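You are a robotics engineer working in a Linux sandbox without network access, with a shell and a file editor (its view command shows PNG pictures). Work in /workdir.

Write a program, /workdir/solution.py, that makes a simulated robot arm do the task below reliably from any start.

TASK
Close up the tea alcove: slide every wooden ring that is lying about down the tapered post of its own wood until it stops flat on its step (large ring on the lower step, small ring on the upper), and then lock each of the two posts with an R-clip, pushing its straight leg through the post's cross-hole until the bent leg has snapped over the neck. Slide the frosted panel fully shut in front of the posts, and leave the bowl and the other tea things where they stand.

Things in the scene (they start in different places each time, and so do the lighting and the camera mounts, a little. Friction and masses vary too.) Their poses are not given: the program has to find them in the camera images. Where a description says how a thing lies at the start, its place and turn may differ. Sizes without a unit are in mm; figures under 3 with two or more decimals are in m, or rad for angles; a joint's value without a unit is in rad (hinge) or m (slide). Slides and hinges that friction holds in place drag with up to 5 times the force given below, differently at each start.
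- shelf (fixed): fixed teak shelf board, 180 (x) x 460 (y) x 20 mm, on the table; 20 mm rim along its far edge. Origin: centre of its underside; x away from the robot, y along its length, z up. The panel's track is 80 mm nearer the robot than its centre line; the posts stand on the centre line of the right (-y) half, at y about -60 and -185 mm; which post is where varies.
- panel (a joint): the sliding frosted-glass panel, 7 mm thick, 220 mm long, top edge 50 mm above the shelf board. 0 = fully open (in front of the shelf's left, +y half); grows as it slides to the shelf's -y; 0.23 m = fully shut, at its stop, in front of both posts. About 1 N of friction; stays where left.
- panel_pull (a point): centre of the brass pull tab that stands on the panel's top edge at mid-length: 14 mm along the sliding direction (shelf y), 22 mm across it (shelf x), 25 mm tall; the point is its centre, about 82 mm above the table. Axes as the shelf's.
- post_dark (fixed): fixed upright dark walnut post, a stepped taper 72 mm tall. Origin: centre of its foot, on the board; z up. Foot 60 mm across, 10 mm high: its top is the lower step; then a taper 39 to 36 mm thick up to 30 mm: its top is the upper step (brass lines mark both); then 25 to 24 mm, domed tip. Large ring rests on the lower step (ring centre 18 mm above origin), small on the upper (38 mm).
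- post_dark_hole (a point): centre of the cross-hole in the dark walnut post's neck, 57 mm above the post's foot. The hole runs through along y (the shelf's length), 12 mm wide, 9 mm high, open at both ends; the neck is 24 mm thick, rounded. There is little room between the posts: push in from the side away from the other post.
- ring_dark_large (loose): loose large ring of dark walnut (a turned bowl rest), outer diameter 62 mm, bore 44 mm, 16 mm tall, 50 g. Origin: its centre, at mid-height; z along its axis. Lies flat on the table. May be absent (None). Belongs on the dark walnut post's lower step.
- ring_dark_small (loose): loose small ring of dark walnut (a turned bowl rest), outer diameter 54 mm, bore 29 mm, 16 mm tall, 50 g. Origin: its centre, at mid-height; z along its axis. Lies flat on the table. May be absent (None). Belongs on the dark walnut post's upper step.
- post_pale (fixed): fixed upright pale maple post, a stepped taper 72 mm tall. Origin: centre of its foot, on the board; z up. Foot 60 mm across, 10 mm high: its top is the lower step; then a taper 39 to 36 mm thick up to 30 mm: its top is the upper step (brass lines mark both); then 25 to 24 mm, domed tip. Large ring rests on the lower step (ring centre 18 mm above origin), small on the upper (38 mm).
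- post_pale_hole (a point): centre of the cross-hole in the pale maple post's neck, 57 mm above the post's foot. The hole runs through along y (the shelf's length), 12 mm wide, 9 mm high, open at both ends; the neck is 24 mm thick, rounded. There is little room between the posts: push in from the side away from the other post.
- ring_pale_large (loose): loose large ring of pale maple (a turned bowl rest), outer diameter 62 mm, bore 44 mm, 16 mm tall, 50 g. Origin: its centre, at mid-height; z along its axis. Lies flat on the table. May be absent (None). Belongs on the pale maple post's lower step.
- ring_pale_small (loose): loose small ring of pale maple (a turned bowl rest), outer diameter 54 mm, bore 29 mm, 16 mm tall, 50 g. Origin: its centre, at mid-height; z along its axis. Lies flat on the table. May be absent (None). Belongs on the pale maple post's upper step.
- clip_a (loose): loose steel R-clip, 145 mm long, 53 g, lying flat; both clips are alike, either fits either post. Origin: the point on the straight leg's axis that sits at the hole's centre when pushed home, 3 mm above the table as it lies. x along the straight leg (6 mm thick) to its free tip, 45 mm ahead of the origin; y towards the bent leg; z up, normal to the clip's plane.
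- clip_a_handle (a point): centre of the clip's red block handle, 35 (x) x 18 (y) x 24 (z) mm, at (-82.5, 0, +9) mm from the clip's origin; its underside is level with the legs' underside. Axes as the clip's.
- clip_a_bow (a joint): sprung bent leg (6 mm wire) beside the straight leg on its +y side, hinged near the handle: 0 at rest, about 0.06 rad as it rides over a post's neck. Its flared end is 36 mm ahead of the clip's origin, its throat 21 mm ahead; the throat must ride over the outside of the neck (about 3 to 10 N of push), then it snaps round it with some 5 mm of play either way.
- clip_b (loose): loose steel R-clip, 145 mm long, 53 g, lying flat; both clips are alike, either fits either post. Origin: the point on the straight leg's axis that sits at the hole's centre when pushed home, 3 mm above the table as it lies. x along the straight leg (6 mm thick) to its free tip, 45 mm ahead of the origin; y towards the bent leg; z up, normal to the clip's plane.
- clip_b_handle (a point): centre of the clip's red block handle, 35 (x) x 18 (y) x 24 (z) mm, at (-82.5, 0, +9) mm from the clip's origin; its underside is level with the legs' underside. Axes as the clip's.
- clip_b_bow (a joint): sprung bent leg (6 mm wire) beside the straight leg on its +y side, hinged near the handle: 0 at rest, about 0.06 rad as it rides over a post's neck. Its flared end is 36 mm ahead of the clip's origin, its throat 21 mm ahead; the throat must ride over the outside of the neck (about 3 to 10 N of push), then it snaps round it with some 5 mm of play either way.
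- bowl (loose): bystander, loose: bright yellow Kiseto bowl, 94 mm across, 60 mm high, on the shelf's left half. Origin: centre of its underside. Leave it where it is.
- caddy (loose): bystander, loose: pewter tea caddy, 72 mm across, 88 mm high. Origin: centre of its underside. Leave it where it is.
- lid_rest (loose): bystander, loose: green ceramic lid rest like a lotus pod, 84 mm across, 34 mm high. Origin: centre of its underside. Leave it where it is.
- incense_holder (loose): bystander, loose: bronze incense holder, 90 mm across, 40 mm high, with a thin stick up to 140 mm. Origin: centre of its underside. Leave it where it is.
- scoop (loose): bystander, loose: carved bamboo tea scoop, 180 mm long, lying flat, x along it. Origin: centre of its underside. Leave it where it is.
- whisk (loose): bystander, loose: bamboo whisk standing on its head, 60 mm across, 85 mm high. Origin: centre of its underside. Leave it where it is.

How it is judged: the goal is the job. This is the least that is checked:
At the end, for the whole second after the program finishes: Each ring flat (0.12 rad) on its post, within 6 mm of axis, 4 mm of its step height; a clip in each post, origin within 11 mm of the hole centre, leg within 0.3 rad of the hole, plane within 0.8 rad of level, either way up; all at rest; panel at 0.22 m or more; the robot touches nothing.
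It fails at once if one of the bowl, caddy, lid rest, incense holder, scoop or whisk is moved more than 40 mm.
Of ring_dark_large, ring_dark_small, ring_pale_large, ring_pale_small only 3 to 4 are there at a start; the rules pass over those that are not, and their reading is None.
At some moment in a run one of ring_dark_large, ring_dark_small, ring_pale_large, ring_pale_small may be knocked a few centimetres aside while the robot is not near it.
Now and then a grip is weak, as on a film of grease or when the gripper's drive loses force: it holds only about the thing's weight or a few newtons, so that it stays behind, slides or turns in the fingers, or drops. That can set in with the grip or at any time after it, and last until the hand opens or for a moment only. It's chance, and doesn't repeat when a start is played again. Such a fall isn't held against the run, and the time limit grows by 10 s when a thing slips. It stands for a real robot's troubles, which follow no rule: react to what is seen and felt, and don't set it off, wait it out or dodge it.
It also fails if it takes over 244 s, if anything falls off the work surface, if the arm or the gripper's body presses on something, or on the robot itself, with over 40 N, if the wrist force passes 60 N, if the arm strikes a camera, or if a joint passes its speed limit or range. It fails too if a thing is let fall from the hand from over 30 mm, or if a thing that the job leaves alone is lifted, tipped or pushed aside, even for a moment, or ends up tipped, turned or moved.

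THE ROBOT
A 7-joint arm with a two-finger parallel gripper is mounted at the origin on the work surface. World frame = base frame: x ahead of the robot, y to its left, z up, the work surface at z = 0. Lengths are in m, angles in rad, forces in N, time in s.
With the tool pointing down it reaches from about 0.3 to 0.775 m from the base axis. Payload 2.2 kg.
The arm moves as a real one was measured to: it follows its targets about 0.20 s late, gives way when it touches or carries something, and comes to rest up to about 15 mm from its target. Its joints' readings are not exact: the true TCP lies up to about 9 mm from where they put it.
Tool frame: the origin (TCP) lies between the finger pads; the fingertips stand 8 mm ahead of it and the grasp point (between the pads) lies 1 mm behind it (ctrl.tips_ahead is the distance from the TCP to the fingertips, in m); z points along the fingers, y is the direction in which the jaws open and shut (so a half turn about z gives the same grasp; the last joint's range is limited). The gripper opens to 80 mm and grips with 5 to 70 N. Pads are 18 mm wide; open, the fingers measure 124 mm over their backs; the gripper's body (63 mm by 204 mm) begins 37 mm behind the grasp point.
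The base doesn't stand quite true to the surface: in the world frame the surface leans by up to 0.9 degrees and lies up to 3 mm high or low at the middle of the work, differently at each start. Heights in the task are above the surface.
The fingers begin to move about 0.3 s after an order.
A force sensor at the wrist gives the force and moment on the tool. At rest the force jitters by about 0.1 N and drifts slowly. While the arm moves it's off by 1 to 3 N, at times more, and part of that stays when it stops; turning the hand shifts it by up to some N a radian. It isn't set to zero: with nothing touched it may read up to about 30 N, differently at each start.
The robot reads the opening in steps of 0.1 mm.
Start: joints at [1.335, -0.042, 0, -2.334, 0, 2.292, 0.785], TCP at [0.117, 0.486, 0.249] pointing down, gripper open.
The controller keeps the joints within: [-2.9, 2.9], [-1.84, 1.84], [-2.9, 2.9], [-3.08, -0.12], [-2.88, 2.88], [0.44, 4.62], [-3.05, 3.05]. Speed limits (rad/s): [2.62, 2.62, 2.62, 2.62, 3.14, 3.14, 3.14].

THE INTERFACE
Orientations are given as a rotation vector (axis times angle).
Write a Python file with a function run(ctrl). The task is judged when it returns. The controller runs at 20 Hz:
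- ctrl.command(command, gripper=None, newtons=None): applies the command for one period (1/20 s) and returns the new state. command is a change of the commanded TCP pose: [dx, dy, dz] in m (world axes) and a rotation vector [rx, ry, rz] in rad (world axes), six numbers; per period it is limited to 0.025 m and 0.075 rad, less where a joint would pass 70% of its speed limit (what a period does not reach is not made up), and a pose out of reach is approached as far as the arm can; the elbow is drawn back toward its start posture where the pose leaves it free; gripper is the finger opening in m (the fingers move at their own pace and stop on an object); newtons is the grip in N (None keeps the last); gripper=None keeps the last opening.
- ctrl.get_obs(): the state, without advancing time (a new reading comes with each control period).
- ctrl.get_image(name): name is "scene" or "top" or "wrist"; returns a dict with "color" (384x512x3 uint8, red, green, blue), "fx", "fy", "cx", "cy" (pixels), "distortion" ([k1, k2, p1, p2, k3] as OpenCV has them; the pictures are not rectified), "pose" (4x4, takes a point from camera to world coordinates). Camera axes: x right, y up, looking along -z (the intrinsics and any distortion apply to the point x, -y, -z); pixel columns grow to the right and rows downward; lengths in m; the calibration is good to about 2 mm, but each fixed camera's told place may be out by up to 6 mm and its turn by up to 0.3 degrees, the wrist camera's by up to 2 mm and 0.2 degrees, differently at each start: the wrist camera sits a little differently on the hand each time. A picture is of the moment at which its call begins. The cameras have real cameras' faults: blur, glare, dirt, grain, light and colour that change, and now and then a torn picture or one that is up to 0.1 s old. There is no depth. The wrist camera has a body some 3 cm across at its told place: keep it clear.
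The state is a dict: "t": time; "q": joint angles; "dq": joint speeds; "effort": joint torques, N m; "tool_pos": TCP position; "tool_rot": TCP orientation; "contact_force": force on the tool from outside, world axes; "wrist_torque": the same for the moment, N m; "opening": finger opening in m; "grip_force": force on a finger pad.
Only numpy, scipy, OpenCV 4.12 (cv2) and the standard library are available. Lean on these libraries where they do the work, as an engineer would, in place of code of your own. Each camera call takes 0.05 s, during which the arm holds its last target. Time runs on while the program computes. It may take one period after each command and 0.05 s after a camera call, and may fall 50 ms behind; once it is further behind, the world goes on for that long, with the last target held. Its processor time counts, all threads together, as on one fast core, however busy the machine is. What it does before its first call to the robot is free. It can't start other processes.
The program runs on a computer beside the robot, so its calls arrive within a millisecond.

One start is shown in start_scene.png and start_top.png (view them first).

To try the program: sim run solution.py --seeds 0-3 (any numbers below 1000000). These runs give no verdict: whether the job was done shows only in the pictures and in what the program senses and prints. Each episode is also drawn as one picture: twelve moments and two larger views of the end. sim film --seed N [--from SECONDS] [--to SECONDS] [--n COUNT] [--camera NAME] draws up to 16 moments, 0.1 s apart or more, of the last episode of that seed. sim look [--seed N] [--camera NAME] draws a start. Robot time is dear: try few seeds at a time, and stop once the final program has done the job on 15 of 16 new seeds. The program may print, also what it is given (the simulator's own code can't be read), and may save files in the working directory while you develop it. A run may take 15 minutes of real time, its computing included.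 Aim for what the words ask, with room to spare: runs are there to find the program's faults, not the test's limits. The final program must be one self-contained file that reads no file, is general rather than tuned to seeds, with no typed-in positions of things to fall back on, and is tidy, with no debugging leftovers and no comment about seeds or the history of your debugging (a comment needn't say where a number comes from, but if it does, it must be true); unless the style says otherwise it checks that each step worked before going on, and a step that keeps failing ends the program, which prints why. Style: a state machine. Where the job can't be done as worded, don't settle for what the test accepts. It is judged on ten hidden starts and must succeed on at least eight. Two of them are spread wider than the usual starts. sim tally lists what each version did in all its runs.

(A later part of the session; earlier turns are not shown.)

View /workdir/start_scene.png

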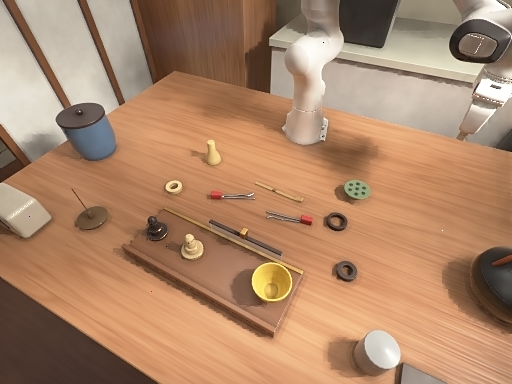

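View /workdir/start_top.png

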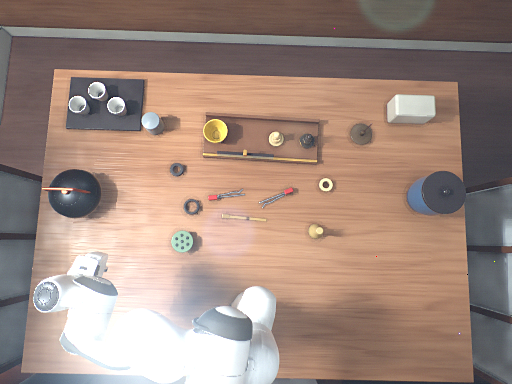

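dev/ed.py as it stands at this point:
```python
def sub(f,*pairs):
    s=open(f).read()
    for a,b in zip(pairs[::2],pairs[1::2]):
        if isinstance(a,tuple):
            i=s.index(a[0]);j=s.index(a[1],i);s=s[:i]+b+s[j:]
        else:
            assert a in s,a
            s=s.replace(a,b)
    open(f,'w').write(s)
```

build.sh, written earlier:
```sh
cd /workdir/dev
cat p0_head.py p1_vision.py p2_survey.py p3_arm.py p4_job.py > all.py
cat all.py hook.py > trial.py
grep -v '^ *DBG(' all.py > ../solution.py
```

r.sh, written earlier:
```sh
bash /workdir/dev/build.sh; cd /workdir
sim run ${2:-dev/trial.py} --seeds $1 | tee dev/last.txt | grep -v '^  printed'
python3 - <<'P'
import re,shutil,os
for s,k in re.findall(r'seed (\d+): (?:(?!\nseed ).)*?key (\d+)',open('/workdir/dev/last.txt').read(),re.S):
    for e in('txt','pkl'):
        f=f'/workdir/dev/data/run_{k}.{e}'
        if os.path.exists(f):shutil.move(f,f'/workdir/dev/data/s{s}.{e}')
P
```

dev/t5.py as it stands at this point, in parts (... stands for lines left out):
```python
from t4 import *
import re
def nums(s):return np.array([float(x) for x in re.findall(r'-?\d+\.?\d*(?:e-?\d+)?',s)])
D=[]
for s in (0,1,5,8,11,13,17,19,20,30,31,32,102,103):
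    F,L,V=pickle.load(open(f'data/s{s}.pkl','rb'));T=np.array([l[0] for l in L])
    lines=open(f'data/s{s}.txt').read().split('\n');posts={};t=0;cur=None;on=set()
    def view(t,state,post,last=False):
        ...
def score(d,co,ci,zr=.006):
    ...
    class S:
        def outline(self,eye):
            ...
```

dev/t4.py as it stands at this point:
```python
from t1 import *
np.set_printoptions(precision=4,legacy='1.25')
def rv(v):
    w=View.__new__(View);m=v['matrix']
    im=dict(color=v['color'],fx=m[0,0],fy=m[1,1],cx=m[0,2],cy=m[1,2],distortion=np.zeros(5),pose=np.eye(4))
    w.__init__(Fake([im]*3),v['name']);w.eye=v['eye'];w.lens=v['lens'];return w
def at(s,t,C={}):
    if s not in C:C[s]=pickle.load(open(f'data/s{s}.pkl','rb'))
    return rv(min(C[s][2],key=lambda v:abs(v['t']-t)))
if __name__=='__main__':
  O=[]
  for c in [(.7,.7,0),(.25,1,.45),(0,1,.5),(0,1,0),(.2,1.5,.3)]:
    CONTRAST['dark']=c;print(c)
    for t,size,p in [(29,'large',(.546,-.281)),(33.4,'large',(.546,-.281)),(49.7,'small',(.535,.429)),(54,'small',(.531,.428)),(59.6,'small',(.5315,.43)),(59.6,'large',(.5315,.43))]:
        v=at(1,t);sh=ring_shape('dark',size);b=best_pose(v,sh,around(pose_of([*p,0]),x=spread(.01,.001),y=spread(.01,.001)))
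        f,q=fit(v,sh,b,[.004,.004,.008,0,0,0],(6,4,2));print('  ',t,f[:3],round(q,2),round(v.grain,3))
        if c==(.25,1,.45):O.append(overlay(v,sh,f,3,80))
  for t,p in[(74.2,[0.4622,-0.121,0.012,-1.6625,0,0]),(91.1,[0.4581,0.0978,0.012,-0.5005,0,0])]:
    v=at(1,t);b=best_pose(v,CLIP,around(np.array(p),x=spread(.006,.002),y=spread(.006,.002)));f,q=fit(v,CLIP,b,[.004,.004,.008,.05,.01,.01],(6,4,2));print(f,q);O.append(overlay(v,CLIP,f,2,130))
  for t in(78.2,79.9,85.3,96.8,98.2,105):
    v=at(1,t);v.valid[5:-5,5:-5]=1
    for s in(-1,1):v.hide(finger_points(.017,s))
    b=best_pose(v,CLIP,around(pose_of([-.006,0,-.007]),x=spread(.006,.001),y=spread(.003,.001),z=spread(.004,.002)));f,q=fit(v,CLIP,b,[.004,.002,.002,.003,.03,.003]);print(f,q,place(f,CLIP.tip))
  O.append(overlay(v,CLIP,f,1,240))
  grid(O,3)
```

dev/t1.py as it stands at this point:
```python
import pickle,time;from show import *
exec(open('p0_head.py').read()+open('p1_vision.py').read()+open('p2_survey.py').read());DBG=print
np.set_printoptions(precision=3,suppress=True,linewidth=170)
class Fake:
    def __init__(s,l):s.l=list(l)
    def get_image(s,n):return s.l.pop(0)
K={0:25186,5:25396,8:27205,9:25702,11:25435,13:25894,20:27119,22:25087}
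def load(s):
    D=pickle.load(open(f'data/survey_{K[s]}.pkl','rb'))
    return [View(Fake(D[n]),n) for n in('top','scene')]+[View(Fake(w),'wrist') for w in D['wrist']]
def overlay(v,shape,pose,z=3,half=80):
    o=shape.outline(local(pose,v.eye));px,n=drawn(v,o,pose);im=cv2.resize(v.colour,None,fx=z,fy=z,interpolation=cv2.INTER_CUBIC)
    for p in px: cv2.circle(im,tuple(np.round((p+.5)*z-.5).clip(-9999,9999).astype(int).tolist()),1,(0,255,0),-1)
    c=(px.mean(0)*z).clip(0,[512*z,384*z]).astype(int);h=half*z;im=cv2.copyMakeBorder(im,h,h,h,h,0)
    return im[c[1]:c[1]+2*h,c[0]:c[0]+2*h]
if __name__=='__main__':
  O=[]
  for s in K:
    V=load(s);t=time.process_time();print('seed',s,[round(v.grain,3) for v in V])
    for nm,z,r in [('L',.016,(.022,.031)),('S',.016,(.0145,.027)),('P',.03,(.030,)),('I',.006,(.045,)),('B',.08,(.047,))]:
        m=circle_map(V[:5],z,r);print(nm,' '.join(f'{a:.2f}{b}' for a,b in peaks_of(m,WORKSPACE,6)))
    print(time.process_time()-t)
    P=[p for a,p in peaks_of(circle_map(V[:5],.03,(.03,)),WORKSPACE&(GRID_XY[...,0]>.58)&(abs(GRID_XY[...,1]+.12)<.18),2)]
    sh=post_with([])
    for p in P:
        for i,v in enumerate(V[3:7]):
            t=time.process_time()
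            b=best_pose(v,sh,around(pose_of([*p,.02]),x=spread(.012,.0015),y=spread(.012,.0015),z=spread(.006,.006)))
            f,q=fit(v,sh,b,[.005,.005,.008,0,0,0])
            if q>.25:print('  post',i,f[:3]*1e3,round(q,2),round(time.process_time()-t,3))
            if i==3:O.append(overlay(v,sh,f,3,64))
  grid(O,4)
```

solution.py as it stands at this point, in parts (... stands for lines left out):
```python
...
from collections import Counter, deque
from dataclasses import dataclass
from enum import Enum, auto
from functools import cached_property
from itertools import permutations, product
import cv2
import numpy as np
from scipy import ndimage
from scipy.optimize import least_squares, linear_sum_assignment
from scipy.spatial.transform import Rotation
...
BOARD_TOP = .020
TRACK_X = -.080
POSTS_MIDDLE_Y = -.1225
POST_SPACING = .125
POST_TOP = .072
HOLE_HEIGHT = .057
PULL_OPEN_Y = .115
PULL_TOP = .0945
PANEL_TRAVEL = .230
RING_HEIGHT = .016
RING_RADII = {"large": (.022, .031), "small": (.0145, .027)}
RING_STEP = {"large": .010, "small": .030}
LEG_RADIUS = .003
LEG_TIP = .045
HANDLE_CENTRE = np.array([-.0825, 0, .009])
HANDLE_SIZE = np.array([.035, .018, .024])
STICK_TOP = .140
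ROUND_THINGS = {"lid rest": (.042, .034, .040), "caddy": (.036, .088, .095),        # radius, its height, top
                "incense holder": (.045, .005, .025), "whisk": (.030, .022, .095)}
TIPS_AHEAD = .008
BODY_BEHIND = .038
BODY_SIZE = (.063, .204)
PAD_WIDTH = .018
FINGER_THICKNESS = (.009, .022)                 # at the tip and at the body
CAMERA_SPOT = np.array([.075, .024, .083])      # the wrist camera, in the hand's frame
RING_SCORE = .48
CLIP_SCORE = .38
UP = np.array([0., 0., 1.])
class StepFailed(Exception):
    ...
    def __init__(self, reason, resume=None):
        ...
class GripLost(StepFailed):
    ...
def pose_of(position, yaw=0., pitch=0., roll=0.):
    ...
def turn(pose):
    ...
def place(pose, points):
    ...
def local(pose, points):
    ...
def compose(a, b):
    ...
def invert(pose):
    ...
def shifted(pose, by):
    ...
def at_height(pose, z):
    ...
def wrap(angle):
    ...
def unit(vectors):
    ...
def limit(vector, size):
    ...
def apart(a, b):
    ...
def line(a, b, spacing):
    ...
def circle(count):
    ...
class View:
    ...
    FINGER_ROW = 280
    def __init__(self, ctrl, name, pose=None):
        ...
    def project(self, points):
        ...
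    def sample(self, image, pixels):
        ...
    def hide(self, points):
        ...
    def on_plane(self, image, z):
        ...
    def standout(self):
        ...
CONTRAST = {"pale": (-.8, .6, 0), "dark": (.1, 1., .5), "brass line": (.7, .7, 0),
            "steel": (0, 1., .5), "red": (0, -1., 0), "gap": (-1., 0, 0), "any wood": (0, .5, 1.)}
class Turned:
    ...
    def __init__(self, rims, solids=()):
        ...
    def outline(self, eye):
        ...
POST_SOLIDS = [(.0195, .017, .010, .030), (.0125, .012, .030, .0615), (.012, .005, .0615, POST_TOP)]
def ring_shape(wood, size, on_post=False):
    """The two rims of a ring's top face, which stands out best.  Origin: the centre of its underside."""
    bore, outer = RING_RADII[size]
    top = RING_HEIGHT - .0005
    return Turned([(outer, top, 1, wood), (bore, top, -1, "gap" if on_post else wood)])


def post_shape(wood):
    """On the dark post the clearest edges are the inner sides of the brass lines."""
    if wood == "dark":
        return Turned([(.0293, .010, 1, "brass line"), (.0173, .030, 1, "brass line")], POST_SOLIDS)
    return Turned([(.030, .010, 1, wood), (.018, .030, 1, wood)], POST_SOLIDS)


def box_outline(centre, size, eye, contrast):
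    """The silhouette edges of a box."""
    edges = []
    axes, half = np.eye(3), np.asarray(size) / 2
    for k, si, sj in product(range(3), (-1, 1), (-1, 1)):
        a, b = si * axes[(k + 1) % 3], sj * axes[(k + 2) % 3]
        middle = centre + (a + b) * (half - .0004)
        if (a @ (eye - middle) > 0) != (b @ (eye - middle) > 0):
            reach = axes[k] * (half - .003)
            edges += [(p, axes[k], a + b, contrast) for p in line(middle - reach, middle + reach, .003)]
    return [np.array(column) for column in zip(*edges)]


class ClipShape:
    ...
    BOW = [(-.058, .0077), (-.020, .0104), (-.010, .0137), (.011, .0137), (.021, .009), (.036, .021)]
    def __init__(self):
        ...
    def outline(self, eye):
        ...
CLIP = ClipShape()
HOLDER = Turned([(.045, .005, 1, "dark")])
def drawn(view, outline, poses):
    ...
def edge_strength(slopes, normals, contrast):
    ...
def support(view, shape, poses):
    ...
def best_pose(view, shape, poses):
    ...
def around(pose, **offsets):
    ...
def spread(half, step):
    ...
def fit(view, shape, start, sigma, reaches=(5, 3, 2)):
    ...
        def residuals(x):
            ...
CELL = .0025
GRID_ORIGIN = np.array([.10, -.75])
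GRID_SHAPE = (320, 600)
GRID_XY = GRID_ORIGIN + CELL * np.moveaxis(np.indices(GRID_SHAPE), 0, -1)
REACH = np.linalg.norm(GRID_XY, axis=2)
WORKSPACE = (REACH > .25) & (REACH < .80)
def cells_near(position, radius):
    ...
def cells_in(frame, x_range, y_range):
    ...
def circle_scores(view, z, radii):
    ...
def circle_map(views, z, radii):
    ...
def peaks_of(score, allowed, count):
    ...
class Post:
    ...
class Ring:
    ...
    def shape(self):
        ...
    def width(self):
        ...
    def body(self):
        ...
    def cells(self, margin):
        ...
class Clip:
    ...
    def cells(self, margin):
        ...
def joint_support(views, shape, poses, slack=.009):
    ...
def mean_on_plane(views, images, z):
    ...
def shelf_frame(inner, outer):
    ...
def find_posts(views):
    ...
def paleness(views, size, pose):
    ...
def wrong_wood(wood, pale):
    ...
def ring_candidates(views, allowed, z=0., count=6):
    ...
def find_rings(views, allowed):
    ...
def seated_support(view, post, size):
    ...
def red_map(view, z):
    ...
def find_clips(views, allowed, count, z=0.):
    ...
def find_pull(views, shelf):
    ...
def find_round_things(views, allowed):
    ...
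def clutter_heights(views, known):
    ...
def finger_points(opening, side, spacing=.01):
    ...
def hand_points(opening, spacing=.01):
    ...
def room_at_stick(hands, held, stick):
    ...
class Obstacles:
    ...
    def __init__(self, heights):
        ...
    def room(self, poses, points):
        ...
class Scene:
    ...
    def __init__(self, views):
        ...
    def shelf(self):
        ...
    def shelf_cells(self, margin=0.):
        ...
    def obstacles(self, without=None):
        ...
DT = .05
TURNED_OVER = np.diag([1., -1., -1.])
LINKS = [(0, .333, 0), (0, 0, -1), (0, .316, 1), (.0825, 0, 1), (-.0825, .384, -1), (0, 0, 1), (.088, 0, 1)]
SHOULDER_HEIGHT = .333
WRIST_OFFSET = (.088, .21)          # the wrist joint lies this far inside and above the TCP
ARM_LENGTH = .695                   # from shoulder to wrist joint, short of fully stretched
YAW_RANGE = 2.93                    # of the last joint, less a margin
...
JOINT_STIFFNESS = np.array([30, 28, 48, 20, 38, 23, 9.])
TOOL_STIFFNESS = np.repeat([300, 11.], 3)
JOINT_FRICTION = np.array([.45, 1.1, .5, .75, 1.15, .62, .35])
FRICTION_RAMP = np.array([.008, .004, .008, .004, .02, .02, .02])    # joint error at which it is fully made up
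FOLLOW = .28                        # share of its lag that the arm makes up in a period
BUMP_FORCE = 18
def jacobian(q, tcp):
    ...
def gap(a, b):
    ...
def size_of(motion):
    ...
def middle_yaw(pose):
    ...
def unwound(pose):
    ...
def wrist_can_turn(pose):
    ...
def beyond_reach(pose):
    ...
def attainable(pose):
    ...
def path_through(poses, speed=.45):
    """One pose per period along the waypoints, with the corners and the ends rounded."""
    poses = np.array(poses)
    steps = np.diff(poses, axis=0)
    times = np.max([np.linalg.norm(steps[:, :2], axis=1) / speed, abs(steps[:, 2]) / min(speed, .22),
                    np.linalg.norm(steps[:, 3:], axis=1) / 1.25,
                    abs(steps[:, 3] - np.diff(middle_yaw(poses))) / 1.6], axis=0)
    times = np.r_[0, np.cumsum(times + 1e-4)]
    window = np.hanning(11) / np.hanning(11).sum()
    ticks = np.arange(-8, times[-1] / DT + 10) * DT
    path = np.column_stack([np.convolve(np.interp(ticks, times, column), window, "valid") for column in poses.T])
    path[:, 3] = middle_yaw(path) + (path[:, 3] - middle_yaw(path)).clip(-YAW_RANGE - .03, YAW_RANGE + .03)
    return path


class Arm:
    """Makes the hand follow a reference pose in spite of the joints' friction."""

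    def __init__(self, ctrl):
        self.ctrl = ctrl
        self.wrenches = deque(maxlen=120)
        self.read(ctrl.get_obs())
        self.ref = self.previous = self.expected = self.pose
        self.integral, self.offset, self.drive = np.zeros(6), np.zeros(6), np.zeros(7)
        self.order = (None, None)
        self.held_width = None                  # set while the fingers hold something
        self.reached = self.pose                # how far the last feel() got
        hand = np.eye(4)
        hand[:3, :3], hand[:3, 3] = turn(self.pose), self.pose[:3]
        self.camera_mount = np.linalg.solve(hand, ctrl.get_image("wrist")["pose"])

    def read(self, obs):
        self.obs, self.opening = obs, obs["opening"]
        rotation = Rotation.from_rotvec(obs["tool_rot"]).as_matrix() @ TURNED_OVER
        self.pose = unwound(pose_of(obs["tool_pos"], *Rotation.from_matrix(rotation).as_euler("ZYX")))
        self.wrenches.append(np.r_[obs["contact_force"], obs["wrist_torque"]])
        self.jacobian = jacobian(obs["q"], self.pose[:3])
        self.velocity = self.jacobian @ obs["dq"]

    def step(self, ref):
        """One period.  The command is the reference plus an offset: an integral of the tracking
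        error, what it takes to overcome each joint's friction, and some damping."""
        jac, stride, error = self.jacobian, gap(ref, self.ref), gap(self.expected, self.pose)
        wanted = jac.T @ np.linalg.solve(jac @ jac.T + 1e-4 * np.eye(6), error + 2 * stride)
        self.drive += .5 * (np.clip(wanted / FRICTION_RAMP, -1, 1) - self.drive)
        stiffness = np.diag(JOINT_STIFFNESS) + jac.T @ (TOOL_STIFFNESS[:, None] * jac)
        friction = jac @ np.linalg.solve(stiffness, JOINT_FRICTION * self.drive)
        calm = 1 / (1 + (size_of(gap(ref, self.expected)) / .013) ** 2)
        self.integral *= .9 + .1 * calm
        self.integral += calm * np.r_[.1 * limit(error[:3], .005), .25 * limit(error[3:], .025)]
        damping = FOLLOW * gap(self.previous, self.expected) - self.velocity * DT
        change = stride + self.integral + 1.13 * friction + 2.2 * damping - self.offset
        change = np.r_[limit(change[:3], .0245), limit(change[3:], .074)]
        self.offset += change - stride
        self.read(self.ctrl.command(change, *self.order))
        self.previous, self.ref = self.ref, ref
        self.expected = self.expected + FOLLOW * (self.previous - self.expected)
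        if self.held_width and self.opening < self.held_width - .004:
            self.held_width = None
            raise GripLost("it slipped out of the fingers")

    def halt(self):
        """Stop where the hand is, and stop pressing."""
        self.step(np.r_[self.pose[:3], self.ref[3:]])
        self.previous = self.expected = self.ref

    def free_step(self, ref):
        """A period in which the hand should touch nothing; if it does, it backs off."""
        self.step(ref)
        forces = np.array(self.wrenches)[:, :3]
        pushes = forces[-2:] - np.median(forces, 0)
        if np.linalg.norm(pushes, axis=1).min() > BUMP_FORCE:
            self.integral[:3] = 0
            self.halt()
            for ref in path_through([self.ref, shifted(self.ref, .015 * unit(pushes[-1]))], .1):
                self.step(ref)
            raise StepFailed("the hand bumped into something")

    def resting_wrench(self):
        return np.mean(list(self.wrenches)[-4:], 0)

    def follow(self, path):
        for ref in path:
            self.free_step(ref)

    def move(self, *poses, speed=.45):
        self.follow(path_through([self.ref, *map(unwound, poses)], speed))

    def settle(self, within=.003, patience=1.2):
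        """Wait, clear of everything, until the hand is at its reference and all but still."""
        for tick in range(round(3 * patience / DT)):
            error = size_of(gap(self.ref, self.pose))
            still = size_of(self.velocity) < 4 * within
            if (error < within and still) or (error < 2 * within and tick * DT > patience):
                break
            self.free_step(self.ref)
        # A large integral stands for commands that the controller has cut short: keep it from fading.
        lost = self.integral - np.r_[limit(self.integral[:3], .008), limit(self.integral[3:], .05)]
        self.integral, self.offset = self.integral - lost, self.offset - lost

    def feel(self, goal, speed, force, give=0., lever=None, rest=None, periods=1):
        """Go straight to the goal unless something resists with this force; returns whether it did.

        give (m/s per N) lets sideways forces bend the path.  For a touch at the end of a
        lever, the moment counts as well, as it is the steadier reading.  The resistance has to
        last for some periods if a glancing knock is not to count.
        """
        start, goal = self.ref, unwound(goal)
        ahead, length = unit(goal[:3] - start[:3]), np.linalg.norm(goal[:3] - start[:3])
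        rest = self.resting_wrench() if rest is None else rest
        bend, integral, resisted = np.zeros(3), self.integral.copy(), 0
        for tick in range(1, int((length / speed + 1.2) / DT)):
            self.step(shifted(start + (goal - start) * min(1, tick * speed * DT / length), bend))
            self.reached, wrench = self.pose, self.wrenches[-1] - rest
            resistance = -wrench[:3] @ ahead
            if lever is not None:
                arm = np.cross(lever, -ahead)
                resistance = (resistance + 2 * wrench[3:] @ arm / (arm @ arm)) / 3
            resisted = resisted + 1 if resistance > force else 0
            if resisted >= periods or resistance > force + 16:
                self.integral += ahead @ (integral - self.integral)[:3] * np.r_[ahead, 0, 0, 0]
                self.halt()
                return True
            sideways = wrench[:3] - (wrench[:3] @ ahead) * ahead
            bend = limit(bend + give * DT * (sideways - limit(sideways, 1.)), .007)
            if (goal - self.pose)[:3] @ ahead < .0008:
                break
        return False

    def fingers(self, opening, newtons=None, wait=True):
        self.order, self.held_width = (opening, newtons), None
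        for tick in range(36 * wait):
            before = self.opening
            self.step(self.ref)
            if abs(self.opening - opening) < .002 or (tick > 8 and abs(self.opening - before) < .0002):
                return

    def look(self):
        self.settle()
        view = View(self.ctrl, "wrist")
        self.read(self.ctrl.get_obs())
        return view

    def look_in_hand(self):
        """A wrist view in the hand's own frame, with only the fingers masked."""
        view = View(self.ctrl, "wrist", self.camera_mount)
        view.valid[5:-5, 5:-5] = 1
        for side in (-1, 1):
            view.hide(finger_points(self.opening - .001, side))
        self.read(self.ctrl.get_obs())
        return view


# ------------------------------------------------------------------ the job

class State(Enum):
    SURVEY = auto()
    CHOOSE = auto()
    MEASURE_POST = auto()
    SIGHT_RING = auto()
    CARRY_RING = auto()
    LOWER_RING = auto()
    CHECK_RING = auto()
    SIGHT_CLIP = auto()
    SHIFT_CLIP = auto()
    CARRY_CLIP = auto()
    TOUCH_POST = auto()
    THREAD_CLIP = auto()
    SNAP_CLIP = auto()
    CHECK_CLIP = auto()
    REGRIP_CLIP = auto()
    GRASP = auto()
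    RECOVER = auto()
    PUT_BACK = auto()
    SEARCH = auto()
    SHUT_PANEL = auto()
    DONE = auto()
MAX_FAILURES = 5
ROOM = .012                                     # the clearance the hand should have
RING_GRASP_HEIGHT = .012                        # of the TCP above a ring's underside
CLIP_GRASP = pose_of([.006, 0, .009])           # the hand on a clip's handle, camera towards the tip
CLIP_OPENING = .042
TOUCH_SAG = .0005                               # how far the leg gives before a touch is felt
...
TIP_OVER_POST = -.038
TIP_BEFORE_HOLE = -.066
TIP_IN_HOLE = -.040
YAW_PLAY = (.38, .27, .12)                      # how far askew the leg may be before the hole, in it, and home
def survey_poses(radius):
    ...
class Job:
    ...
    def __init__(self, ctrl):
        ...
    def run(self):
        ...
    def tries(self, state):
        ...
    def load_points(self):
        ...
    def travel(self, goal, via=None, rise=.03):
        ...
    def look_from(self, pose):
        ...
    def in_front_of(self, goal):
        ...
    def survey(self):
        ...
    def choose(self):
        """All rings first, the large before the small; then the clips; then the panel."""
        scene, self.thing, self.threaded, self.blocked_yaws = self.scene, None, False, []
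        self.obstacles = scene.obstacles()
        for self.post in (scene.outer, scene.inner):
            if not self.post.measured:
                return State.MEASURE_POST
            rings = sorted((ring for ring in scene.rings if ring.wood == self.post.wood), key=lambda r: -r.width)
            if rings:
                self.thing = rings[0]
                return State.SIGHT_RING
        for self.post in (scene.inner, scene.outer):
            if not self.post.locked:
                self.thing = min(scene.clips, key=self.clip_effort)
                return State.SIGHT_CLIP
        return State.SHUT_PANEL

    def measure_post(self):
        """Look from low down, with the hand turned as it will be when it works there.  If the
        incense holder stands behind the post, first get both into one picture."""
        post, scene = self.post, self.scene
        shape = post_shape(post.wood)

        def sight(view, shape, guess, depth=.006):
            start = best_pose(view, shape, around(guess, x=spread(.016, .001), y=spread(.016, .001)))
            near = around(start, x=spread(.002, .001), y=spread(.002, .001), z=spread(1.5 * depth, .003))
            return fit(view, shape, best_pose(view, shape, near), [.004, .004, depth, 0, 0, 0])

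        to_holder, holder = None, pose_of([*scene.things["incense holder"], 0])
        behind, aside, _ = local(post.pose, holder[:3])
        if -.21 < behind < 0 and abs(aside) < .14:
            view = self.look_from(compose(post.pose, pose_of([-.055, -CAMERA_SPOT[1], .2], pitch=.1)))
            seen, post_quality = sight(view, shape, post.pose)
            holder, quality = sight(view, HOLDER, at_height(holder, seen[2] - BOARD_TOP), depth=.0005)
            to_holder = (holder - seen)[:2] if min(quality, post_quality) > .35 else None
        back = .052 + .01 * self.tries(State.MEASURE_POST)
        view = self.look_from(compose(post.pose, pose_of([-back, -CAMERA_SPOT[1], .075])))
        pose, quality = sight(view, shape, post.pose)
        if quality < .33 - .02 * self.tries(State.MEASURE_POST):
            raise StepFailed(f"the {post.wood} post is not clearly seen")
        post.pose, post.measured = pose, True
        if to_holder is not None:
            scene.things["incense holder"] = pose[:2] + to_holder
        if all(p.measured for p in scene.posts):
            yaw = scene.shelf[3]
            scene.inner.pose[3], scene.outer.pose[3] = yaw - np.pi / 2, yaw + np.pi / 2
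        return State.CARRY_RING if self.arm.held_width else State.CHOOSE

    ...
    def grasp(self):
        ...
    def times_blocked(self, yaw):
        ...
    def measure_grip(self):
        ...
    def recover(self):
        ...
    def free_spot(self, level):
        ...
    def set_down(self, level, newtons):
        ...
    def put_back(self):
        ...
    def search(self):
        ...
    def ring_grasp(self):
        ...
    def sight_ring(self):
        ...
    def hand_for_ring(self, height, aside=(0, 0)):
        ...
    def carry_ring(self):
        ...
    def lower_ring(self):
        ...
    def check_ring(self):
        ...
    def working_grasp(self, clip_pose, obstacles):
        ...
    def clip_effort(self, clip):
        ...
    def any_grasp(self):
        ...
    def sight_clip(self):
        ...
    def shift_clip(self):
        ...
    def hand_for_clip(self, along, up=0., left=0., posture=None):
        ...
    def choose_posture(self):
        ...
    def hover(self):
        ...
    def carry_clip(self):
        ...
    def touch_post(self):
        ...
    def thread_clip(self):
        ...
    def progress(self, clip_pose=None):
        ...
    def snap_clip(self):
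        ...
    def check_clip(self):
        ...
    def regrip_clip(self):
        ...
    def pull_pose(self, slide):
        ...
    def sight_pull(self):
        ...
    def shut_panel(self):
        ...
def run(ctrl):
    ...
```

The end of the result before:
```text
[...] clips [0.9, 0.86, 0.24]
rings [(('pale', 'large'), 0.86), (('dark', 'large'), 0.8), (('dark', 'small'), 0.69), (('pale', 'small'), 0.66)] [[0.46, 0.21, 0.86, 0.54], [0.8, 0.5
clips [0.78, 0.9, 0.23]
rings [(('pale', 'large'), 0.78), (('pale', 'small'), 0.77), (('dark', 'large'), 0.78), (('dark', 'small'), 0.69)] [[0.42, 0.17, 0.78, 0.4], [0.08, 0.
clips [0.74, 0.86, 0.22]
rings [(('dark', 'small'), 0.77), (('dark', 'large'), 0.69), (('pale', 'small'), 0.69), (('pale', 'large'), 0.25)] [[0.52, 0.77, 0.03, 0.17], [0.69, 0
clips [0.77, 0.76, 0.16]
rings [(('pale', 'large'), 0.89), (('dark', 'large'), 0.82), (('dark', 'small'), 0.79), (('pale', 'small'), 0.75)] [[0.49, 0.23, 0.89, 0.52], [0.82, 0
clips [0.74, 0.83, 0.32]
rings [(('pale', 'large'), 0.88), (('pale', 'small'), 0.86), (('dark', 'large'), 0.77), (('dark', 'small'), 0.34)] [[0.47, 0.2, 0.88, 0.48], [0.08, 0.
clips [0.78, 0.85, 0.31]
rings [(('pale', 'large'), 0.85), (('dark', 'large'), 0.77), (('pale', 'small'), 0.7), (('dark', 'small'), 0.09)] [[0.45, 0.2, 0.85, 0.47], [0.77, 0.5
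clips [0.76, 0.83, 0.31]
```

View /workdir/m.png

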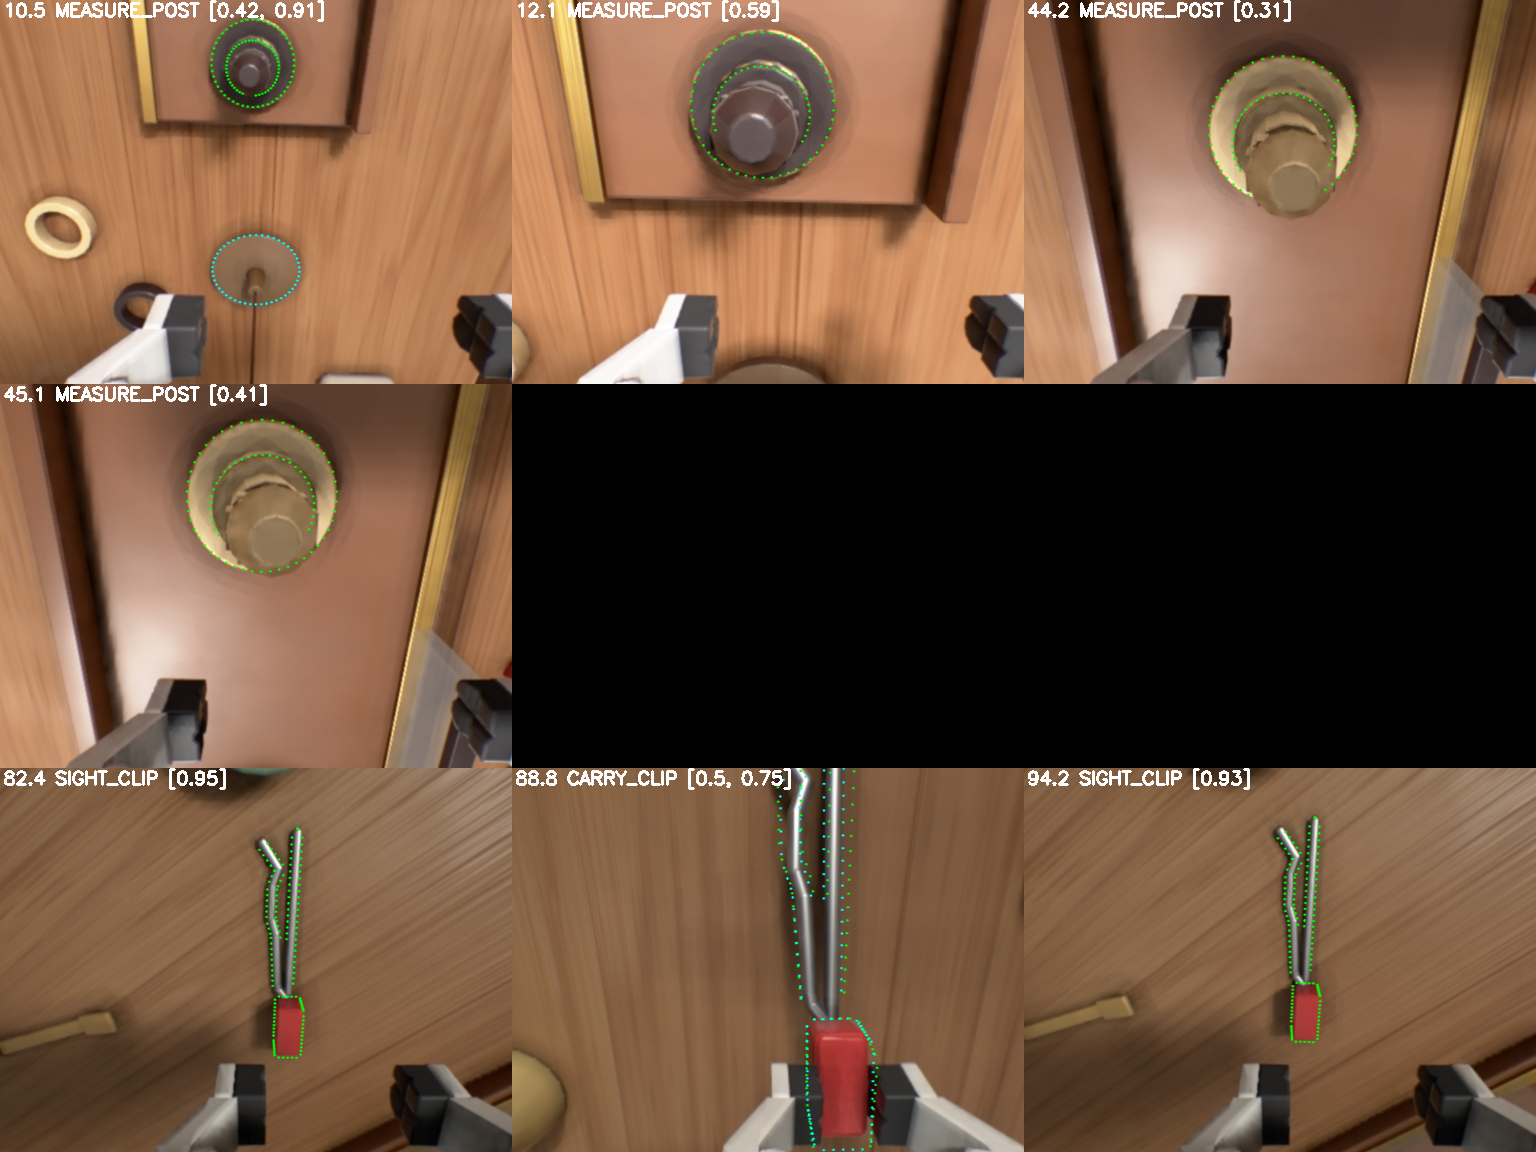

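```bash
cd /workdir/dev; export OMP_NUM_THREADS=1 OPENBLAS_NUM_THREADS=1; cat > t9.py <<'P'
from t4 import *
import re
def nums(s):return np.array([float(x) for x in re.findall(r'-?\d+\.?\d*(?:e-?\d+)?',s)])
def sight(view, shape, guess, depth=.006):
    start = best_pose(view, shape, around(guess, x=spread(.016, .001), y=spread(.016, .001)))
    near = around(start, x=spread(.002, .001), y=spread(.002, .001), z=spread(1.5 * depth, .003))
    return fit(view, shape, best_pose(view, shape, near), [.004, .004, depth, 0, 0, 0])
for s in (0,5,11,13,17,19,20,30,31,32,102,103,104,105,106,107,108):
    F,L,V=pickle.load(open(f'data/s{s}.pkl','rb'));lines=open(f'data/s{s}.txt').read().split('\n')
    for i,l in enumerate(lines):
        if l.startswith('STATE'):t=float(l.split()[2])
        if l.startswith('post pale'):
            t1=float([x for x in lines[i:] if x.startswith('STATE')][0].split()[2])
            v=rv([v for v in V if v['state']=='MEASURE_POST' and t-.1<=v['t']<t1][-1]);n=nums(l);g=pose_of(n[:3]-n[3:6]);out=f'{s} {n[6]:.2f} '
            for a,b in(('pale','any wood'),('dark','any wood'),('any wood','any wood')):
                p,q=sight(v,Turned([(.030,.010,1,a),(.018,.030,1,b)],POST_SOLIDS),g);out+=f'| {((p[:3]-n[:3])*1e3).round(1)} {q:.2f} '
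            print(out)
P
python3 t9.py
```

```text
0 0.53 | [ 0.   0.  -0.1] 0.61 | [ 0.   0.  -0.3] 0.62 | [ 0.  -0.  -0.1] 0.62 
5 0.66 | [0.  0.1 0.2] 0.84 | [0.1 0.1 0.3] 0.84 | [0.1 0.1 0.2] 0.84 
11 0.35 | [-0.1 -0.   0.3] 0.77 | [-0.1 -0.   0.3] 0.79 | [-0.1  0.   0.3] 0.79 
11 0.36 | [-0.  -0.1  0.4] 0.71 | [-0.  -0.1  0.5] 0.75 | [-0.  -0.1  0.4] 0.75 
11 0.40 | [ 0.  -0.1 -0. ] 0.70 | [ 0.  -0.1  0.1] 0.70 | [ 0.  -0.1 -0. ] 0.70 
13 0.60 | [0.1 0.  0.2] 0.79 | [ 0.  -0.   0.3] 0.79 | [0.1 0.  0.2] 0.79 
17 0.43 | [0.  0.  0.2] 0.75 | [0.  0.  0.2] 0.75 | [0.  0.  0.2] 0.76 
19 0.45 | [-0.  -0.  -0.1] 0.76 | [-0. -0.  0.] 0.76 | [-0.  -0.  -0.1] 0.76 
20 0.69 | [-0.1 -0.  -0. ] 0.83 | [-0. -0. -0.] 0.83 | [-0. -0. -0.] 0.83 
30 0.38 | [ 0.  -0.   0.2] 0.64 | [ 0.  -0.   0.1] 0.65 | [0.  0.  0.1] 0.65 
30 0.40 | [-0.1  0.   0.1] 0.66 | [-0.1 -0.   0.2] 0.66 | [-0.1  0.   0.1] 0.66 
31 0.36 | [-0.1 -0.   0.4] 0.75 | [-0.  -0.   0.3] 0.76 | [-0.1 -0.   0.4] 0.76 
31 0.42 | [ 0.  -0.   0.2] 0.72 | [ 0.  -0.   0.3] 0.73 | [ 0.  -0.   0.2] 0.73 
32 0.41 | [-0.   0.1  0.2] 0.74 | [-0.   0.1  0.2] 0.75 | [-0.   0.1  0.2] 0.74 
102 0.47 | [-0.1  0.  -0.1] 0.51 | [ 2.8 -5.2  1.9] 0.27 | [-0.  -0.   0.4] 0.55 
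103 0.35 | [ 0.  -0.   0.2] 0.77 | [0.  0.  0.1] 0.78 | [ 0.  -0.   0.2] 0.78 
103 0.40 | [0.  0.  0.5] 0.72 | [0.  0.  0.3] 0.73 | [0.  0.  0.4] 0.73 
104 0.39 | [ 0.1 -0.   0.3] 0.72 | [ 0.  -0.   0.3] 0.73 | [ 0.  -0.   0.3] 0.73 
105 0.38 | [ 0.  -0.1  0.2] 0.76 | [ 0.  -0.1  0.2] 0.77 | [ 0.  -0.1  0.1] 0.77 
106 0.31 | [-0.2 -0.1  0.2] 0.82 | [-0.2 -0.   0.2] 0.82 | [-0.2 -0.1  0.1] 0.82 
106 0.41 | [-0.1 -0.1 -0.6] 0.75 | [-0.2 -0.1 -0.3] 0.78 | [-0.2 -0.1 -0.2] 0.77 
107 0.42 | [0.  0.  0.5] 0.79 | [0.  0.  0.6] 0.80 | [0.  0.  0.5] 0.79 
108 0.55 | [-0.   0.   0.1] 0.78 | [-0.   0.   0.1] 0.78 | [-0.   0.   0.1] 0.78
```

```bash
cd /workdir/dev; python3 - <<'P'
from ed import sub
sub('p1_vision.py',
('def post_shape(wood):','def box_outline'),'''def post_shape(wood, close=False):
    """The rims of the two steps.  On the dark post the clearest edges are the inner sides of the
    brass lines; on the pale one, seen from close by, shade decides which side is the brighter."""
    if wood == "dark":
        return Turned([(.0293, .010, 1, "brass line"), (.0173, .030, 1, "brass line")], POST_SOLIDS)
    contrast = "any wood" if close else "pale"
    return Turned([(.030, .010, 1, contrast), (.018, .030, 1, contrast)], POST_SOLIDS)


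''')
sub('p4_job.py',"shape = post_shape(post.wood)","shape = post_shape(post.wood, close=True)","quality < .33 - .02 *","quality < .42 - .035 *")
P
bash build.sh;  awk 'length>120{print FILENAME":"FNR": "$0}' ../solution.py; bash r.sh 200-203 solution.py; md5sum ../solution.py
```

```text
seed 200: ran (142.09 s, 3.39 s of it while the program computed)
  peaks (forces smoothed over 0.04 s; joint_speed as a share of its limit): {'wrist_N': 12.69, 'joint_speed': 0.54}
    Done after 140.8 s: rings seated, posts locked, panel shut.
seed 201: ran (151.18 s, 4.28 s of it while the program computed)
  peaks (forces smoothed over 0.04 s; joint_speed as a share of its limit): {'wrist_N': 12.26, 'joint_speed': 0.55}
    32.7 s, CARRY_RING: it slipped out of the fingers
    41.0 s, CARRY_RING: it slipped out of the fingers
    Done after 149.9 s: rings seated, posts locked, panel shut.
seed 202: ran (121.77 s, 3.17 s of it while the program computed)
  peaks (forces smoothed over 0.04 s; joint_speed as a share of its limit): {'wrist_N': 13.0, 'joint_speed': 0.55}
    Done after 120.5 s: rings seated, posts locked, panel shut.
seed 203: ran (112.99 s, 2.74 s of it while the program computed)
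  peaks (forces smoothed over 0.04 s; joint_speed as a share of its limit): {'wrist_N': 12.32, 'joint_speed': 0.57}
    Done after 111.7 s: rings seated, posts locked, panel shut.
seed 200 drawn, picture: /workdir/pics/film_74_200.png
seed 201 drawn, picture: /workdir/pics/film_74_201.png
seed 202 drawn, picture: /workdir/pics/film_74_202.png
seed 203 drawn, picture: /workdir/pics/film_74_203.png
4 run
76c0e7ab769a588ac8d420c76e00c8af  ../solution.py
```

```bash
cd /workdir; sim film --seed 200 --from 0 --to 142 --n 2 --camera scene; python3 -c "
import cv2;print(cv2.imread('pics/part_0_200.png').shape)"; ls -t pics | head -3
```

View /workdir/pics/film_74_201.png

```bash
cd /workdir/dev; bash r.sh 204-207 solution.py
```

```text
picture: /workdir/pics/part_1_200.png
part_1_200.png
film_74_203.png
film_74_202.png
[ WARN:0@0.016] global loadsave.cpp:275 findDecoder imread_('pics/part_0_200.png'): can't open/read file: check file path/integrity
Traceback (most recent call last):
  File "<string>", line 2, in <module>
    import cv2;print(cv2.imread('pics/part_0_200.png').shape)
                     ^^^^^^^^^^^^^^^^^^^^^^^^^^^^^^^^^^^^^^^
AttributeError: 'NoneType' object has no attribute 'shape'
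```

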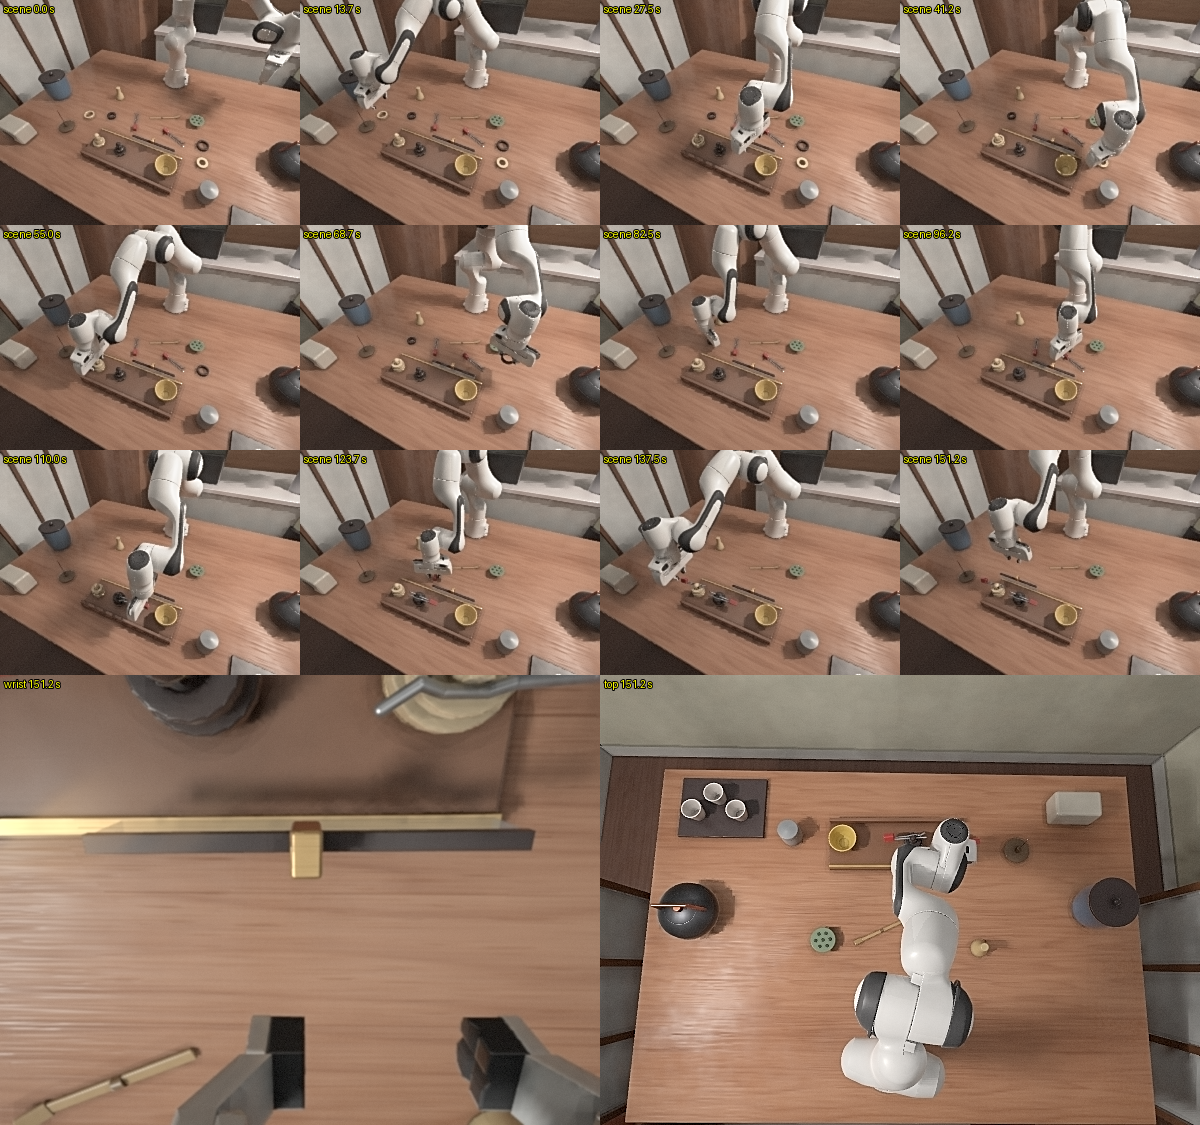

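```text
seed 204: ran (144.15 s, 3.9 s of it while the program computed)
  peaks (forces smoothed over 0.04 s; joint_speed as a share of its limit): {'wrist_N': 12.53, 'joint_speed': 0.59}
    Done after 142.8 s: rings seated, posts locked, panel shut.
seed 205: ran (142.23 s, 3.53 s of it while the program computed)
  peaks (forces smoothed over 0.04 s; joint_speed as a share of its limit): {'wrist_N': 13.14, 'joint_speed': 0.56}
    Done after 140.9 s: rings seated, posts locked, panel shut.
seed 206: ran (101.69 s, 4.29 s of it while the program computed)
  peaks (forces smoothed over 0.04 s; joint_speed as a share of its limit): {'wrist_N': 11.22, 'joint_speed': 0.52}
    96.8 s, SIGHT_CLIP: there is no room for the hand at the clip
    97.9 s, SIGHT_CLIP: there is no room for the hand at the clip
    98.7 s, SIGHT_CLIP: there is no room for the hand at the clip
    99.5 s, SIGHT_CLIP: there is no room for the hand at the clip
    100.2 s, SIGHT_CLIP: there is no room for the hand at the clip
    Giving up: SIGHT_CLIP keeps failing (there is no room for the hand at the clip).
seed 207: ran (129.09 s, 3.49 s of it while the program computed)
  peaks (forces smoothed over 0.04 s; joint_speed as a share of its limit): {'wrist_N': 12.87, 'joint_speed': 0.54}
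    Done after 127.8 s: rings seated, posts locked, panel shut.
seed 204 drawn, picture: /workdir/pics/film_78_204.png
seed 205 drawn, picture: /workdir/pics/film_78_205.png
seed 206 drawn, picture: /workdir/pics/film_78_206.png
seed 207 drawn, picture: /workdir/pics/film_78_207.png
4 run
```

View /workdir/pics/film_78_206.png

```bash
cd /workdir/dev; cat t3.py t1.py; cat > f3.py <<'P'
P
(cat trial.py; cat <<'P'
def _choose(self):
    pickle.dump(dict(posts=[(p.wood,p.pose) for p in self.scene.posts],clips=[c.pose for c in self.scene.clips],things=self.scene.things,clutter=self.scene.clutter,bowl=self.scene.bowl,slide=self.scene.slide),open('dev/data/scene206.pkl','wb'));return State.DONE
Job.choose=_choose
P
) > f3.py; bash r.sh 206 dev/f3.py; cat data/s206.txt | cut -c1-200
```

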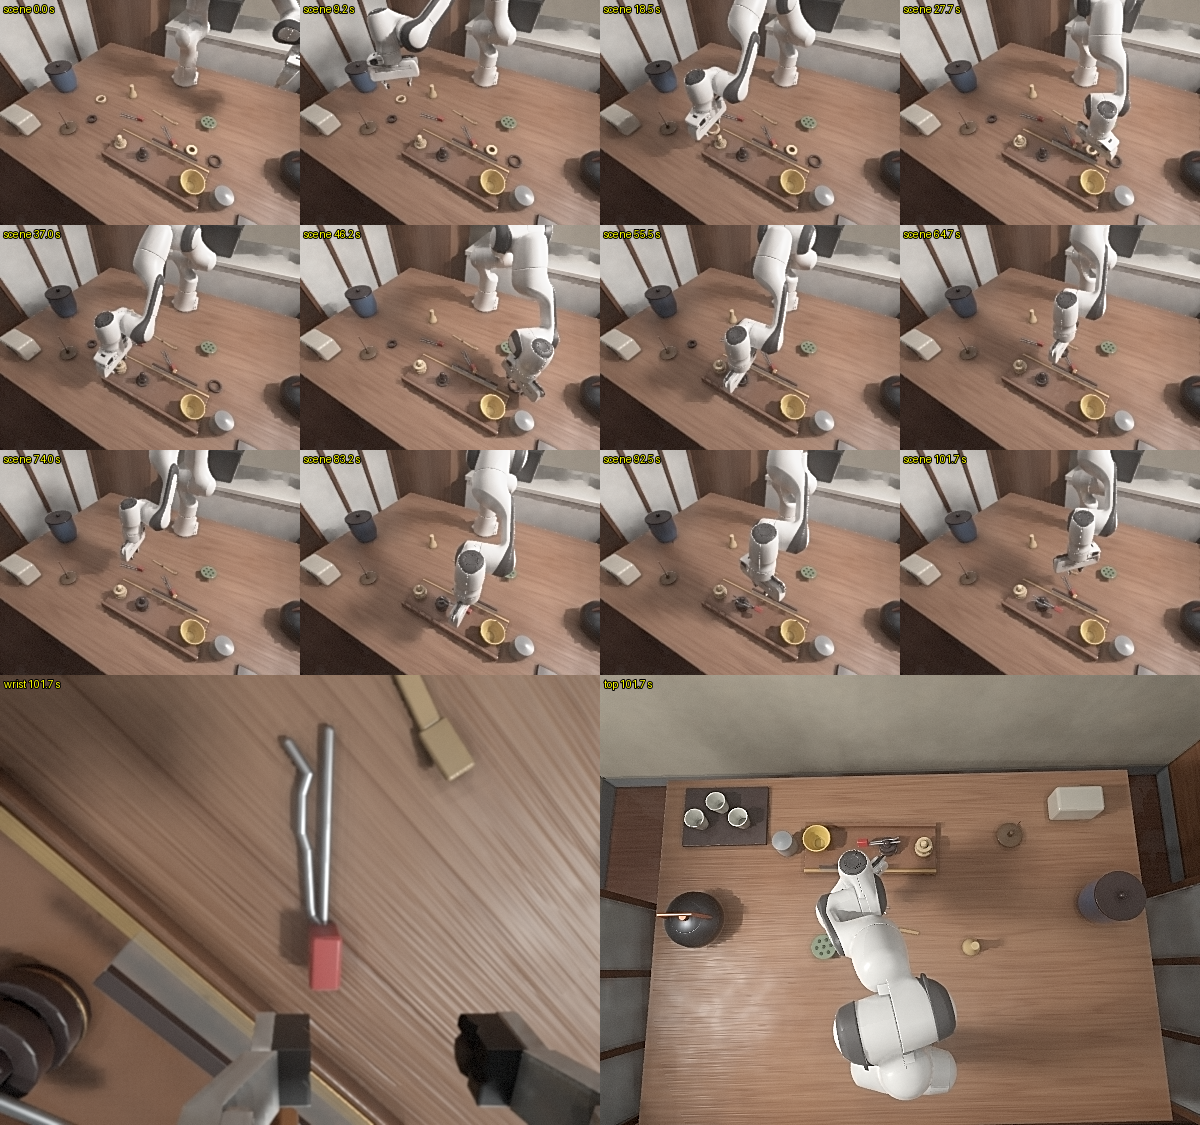

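```text
from t1 import *
import cProfile
np.set_printoptions(legacy='1.25')
def drawmap(S,v):
    H=S.obstacles();h=np.zeros(GRID_SHAPE)
    for k,l in enumerate(H.levels):h[H.fields[...,k]<0]=l
    im=v.on_plane(v.colour,.01);c=cv2.applyColorMap((h*1270).astype('u1'),cv2.COLORMAP_JET)[...,::-1]
    return np.where(h[...,None]>0,im//3+c//3*2,im)[::-1,::-1]
if __name__=='__main__':
  O=[]
  for s in K:
    V=load(s);t=time.process_time();print('seed',s)
    S=Scene(V[:5]);print(time.process_time()-t,[p.wood for p in S.posts],S.shelf);t=time.process_time();S.obstacles();print(time.process_time()-t)
    O.append(drawmap(S,V[0]))
  grid(O,2)
import pickle,time;from show import *
exec(open('p0_head.py').read()+open('p1_vision.py').read()+open('p2_survey.py').read());DBG=print
np.set_printoptions(precision=3,suppress=True,linewidth=170)
class Fake:
    def __init__(s,l):s.l=list(l)
    def get_image(s,n):return s.l.pop(0)
K={0:25186,5:25396,8:27205,9:25702,11:25435,13:25894,20:27119,22:25087}
def load(s):
    D=pickle.load(open(f'data/survey_{K[s]}.pkl','rb'))
    return [View(Fake(D[n]),n) for n in('top','scene')]+[View(Fake(w),'wrist') for w in D['wrist']]
def overlay(v,shape,pose,z=3,half=80):
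    o=shape.outline(local(pose,v.eye));px,n=drawn(v,o,pose);im=cv2.resize(v.colour,None,fx=z,fy=z,interpolation=cv2.INTER_CUBIC)
    for p in px: cv2.circle(im,tuple(np.round((p+.5)*z-.5).clip(-9999,9999).astype(int).tolist()),1,(0,255,0),-1)
    c=(px.mean(0)*z).clip(0,[512*z,384*z]).astype(int);h=half*z;im=cv2.copyMakeBorder(im,h,h,h,h,0)
    return im[c[1]:c[1]+2*h,c[0]:c[0]+2*h]
if __name__=='__main__':
  O=[]
  for s in K:
    V=load(s);t=time.process_time();print('seed',s,[round(v.grain,3) for v in V])
    for nm,z,r in [('L',.016,(.022,.031)),('S',.016,(.0145,.027)),('P',.03,(.030,)),('I',.006,(.045,)),('B',.08,(.047,))]:
        m=circle_map(V[:5],z,r);print(nm,' '.join(f'{a:.2f}{b}' for a,b in peaks_of(m,WORKSPACE,6)))
    print(time.process_time()-t)
    P=[p for a,p in peaks_of(circle_map(V[:5],.03,(.03,)),WORKSPACE&(GRID_XY[...,0]>.58)&(abs(GRID_XY[...,1]+.12)<.18),2)]
    sh=post_with([])
    for p in P:
        for i,v in enumerate(V[3:7]):
            t=time.process_time()
            b=best_pose(v,sh,around(pose_of([*p,.02]),x=spread(.012,.0015),y=spread(.012,.0015),z=spread(.006,.006)))
            f,q=fit(v,sh,b,[.005,.005,.008,0,0,0])
            if q>.25:print('  post',i,f[:3]*1e3,round(q,2),round(time.process_time()-t,3))
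            if i==3:O.append(overlay(v,sh,f,3,64))
  grid(O,4)
seed 206: ran (9.46 s, 1.76 s of it while the program computed)
  peaks (forces smoothed over 0.04 s; joint_speed as a share of its limit): {'wrist_N': 2.47, 'joint_speed': 0.36}
    key 25153
    Done after 6.0 s: rings seated, posts locked, panel shut.
seed 206 drawn, picture: /workdir/pics/film_79_206.png
1 run
STATE SURVEY 0.1
rings [(('pale', 'large'), 0.77), (('pale', 'small'), 0.76), (('dark', 'large'), 0.71), (('dark', 'small'), 0.69)] [[0.38, 0.13, 0.77, 0.39], [0.05, 0.36, 0.34, 0.76], [0.71, 0.53, 0.35, 0.14], [0.44,
clips [0.78, 0.83, 0.25]
lid rest [(1.14, array([0.3175, 0.2625])), (0.66, array([ 0.7025, -0.38  ]))]
caddy [(1.05, array([0.6775, 0.39  ])), (0.48, array([0.755, 0.47 ]))]
incense holder [(0.72, array([ 0.71  , -0.4075])), (0.43, array([ 0.315, -0.24 ]))]
whisk [(0.75, array([ 0.315 , -0.2275])), (0.48, array([0.725 , 0.4875]))]
STATE CHOOSE 6.0
!! Done after 6.0 s: rings seated, posts locked, panel shut.
```

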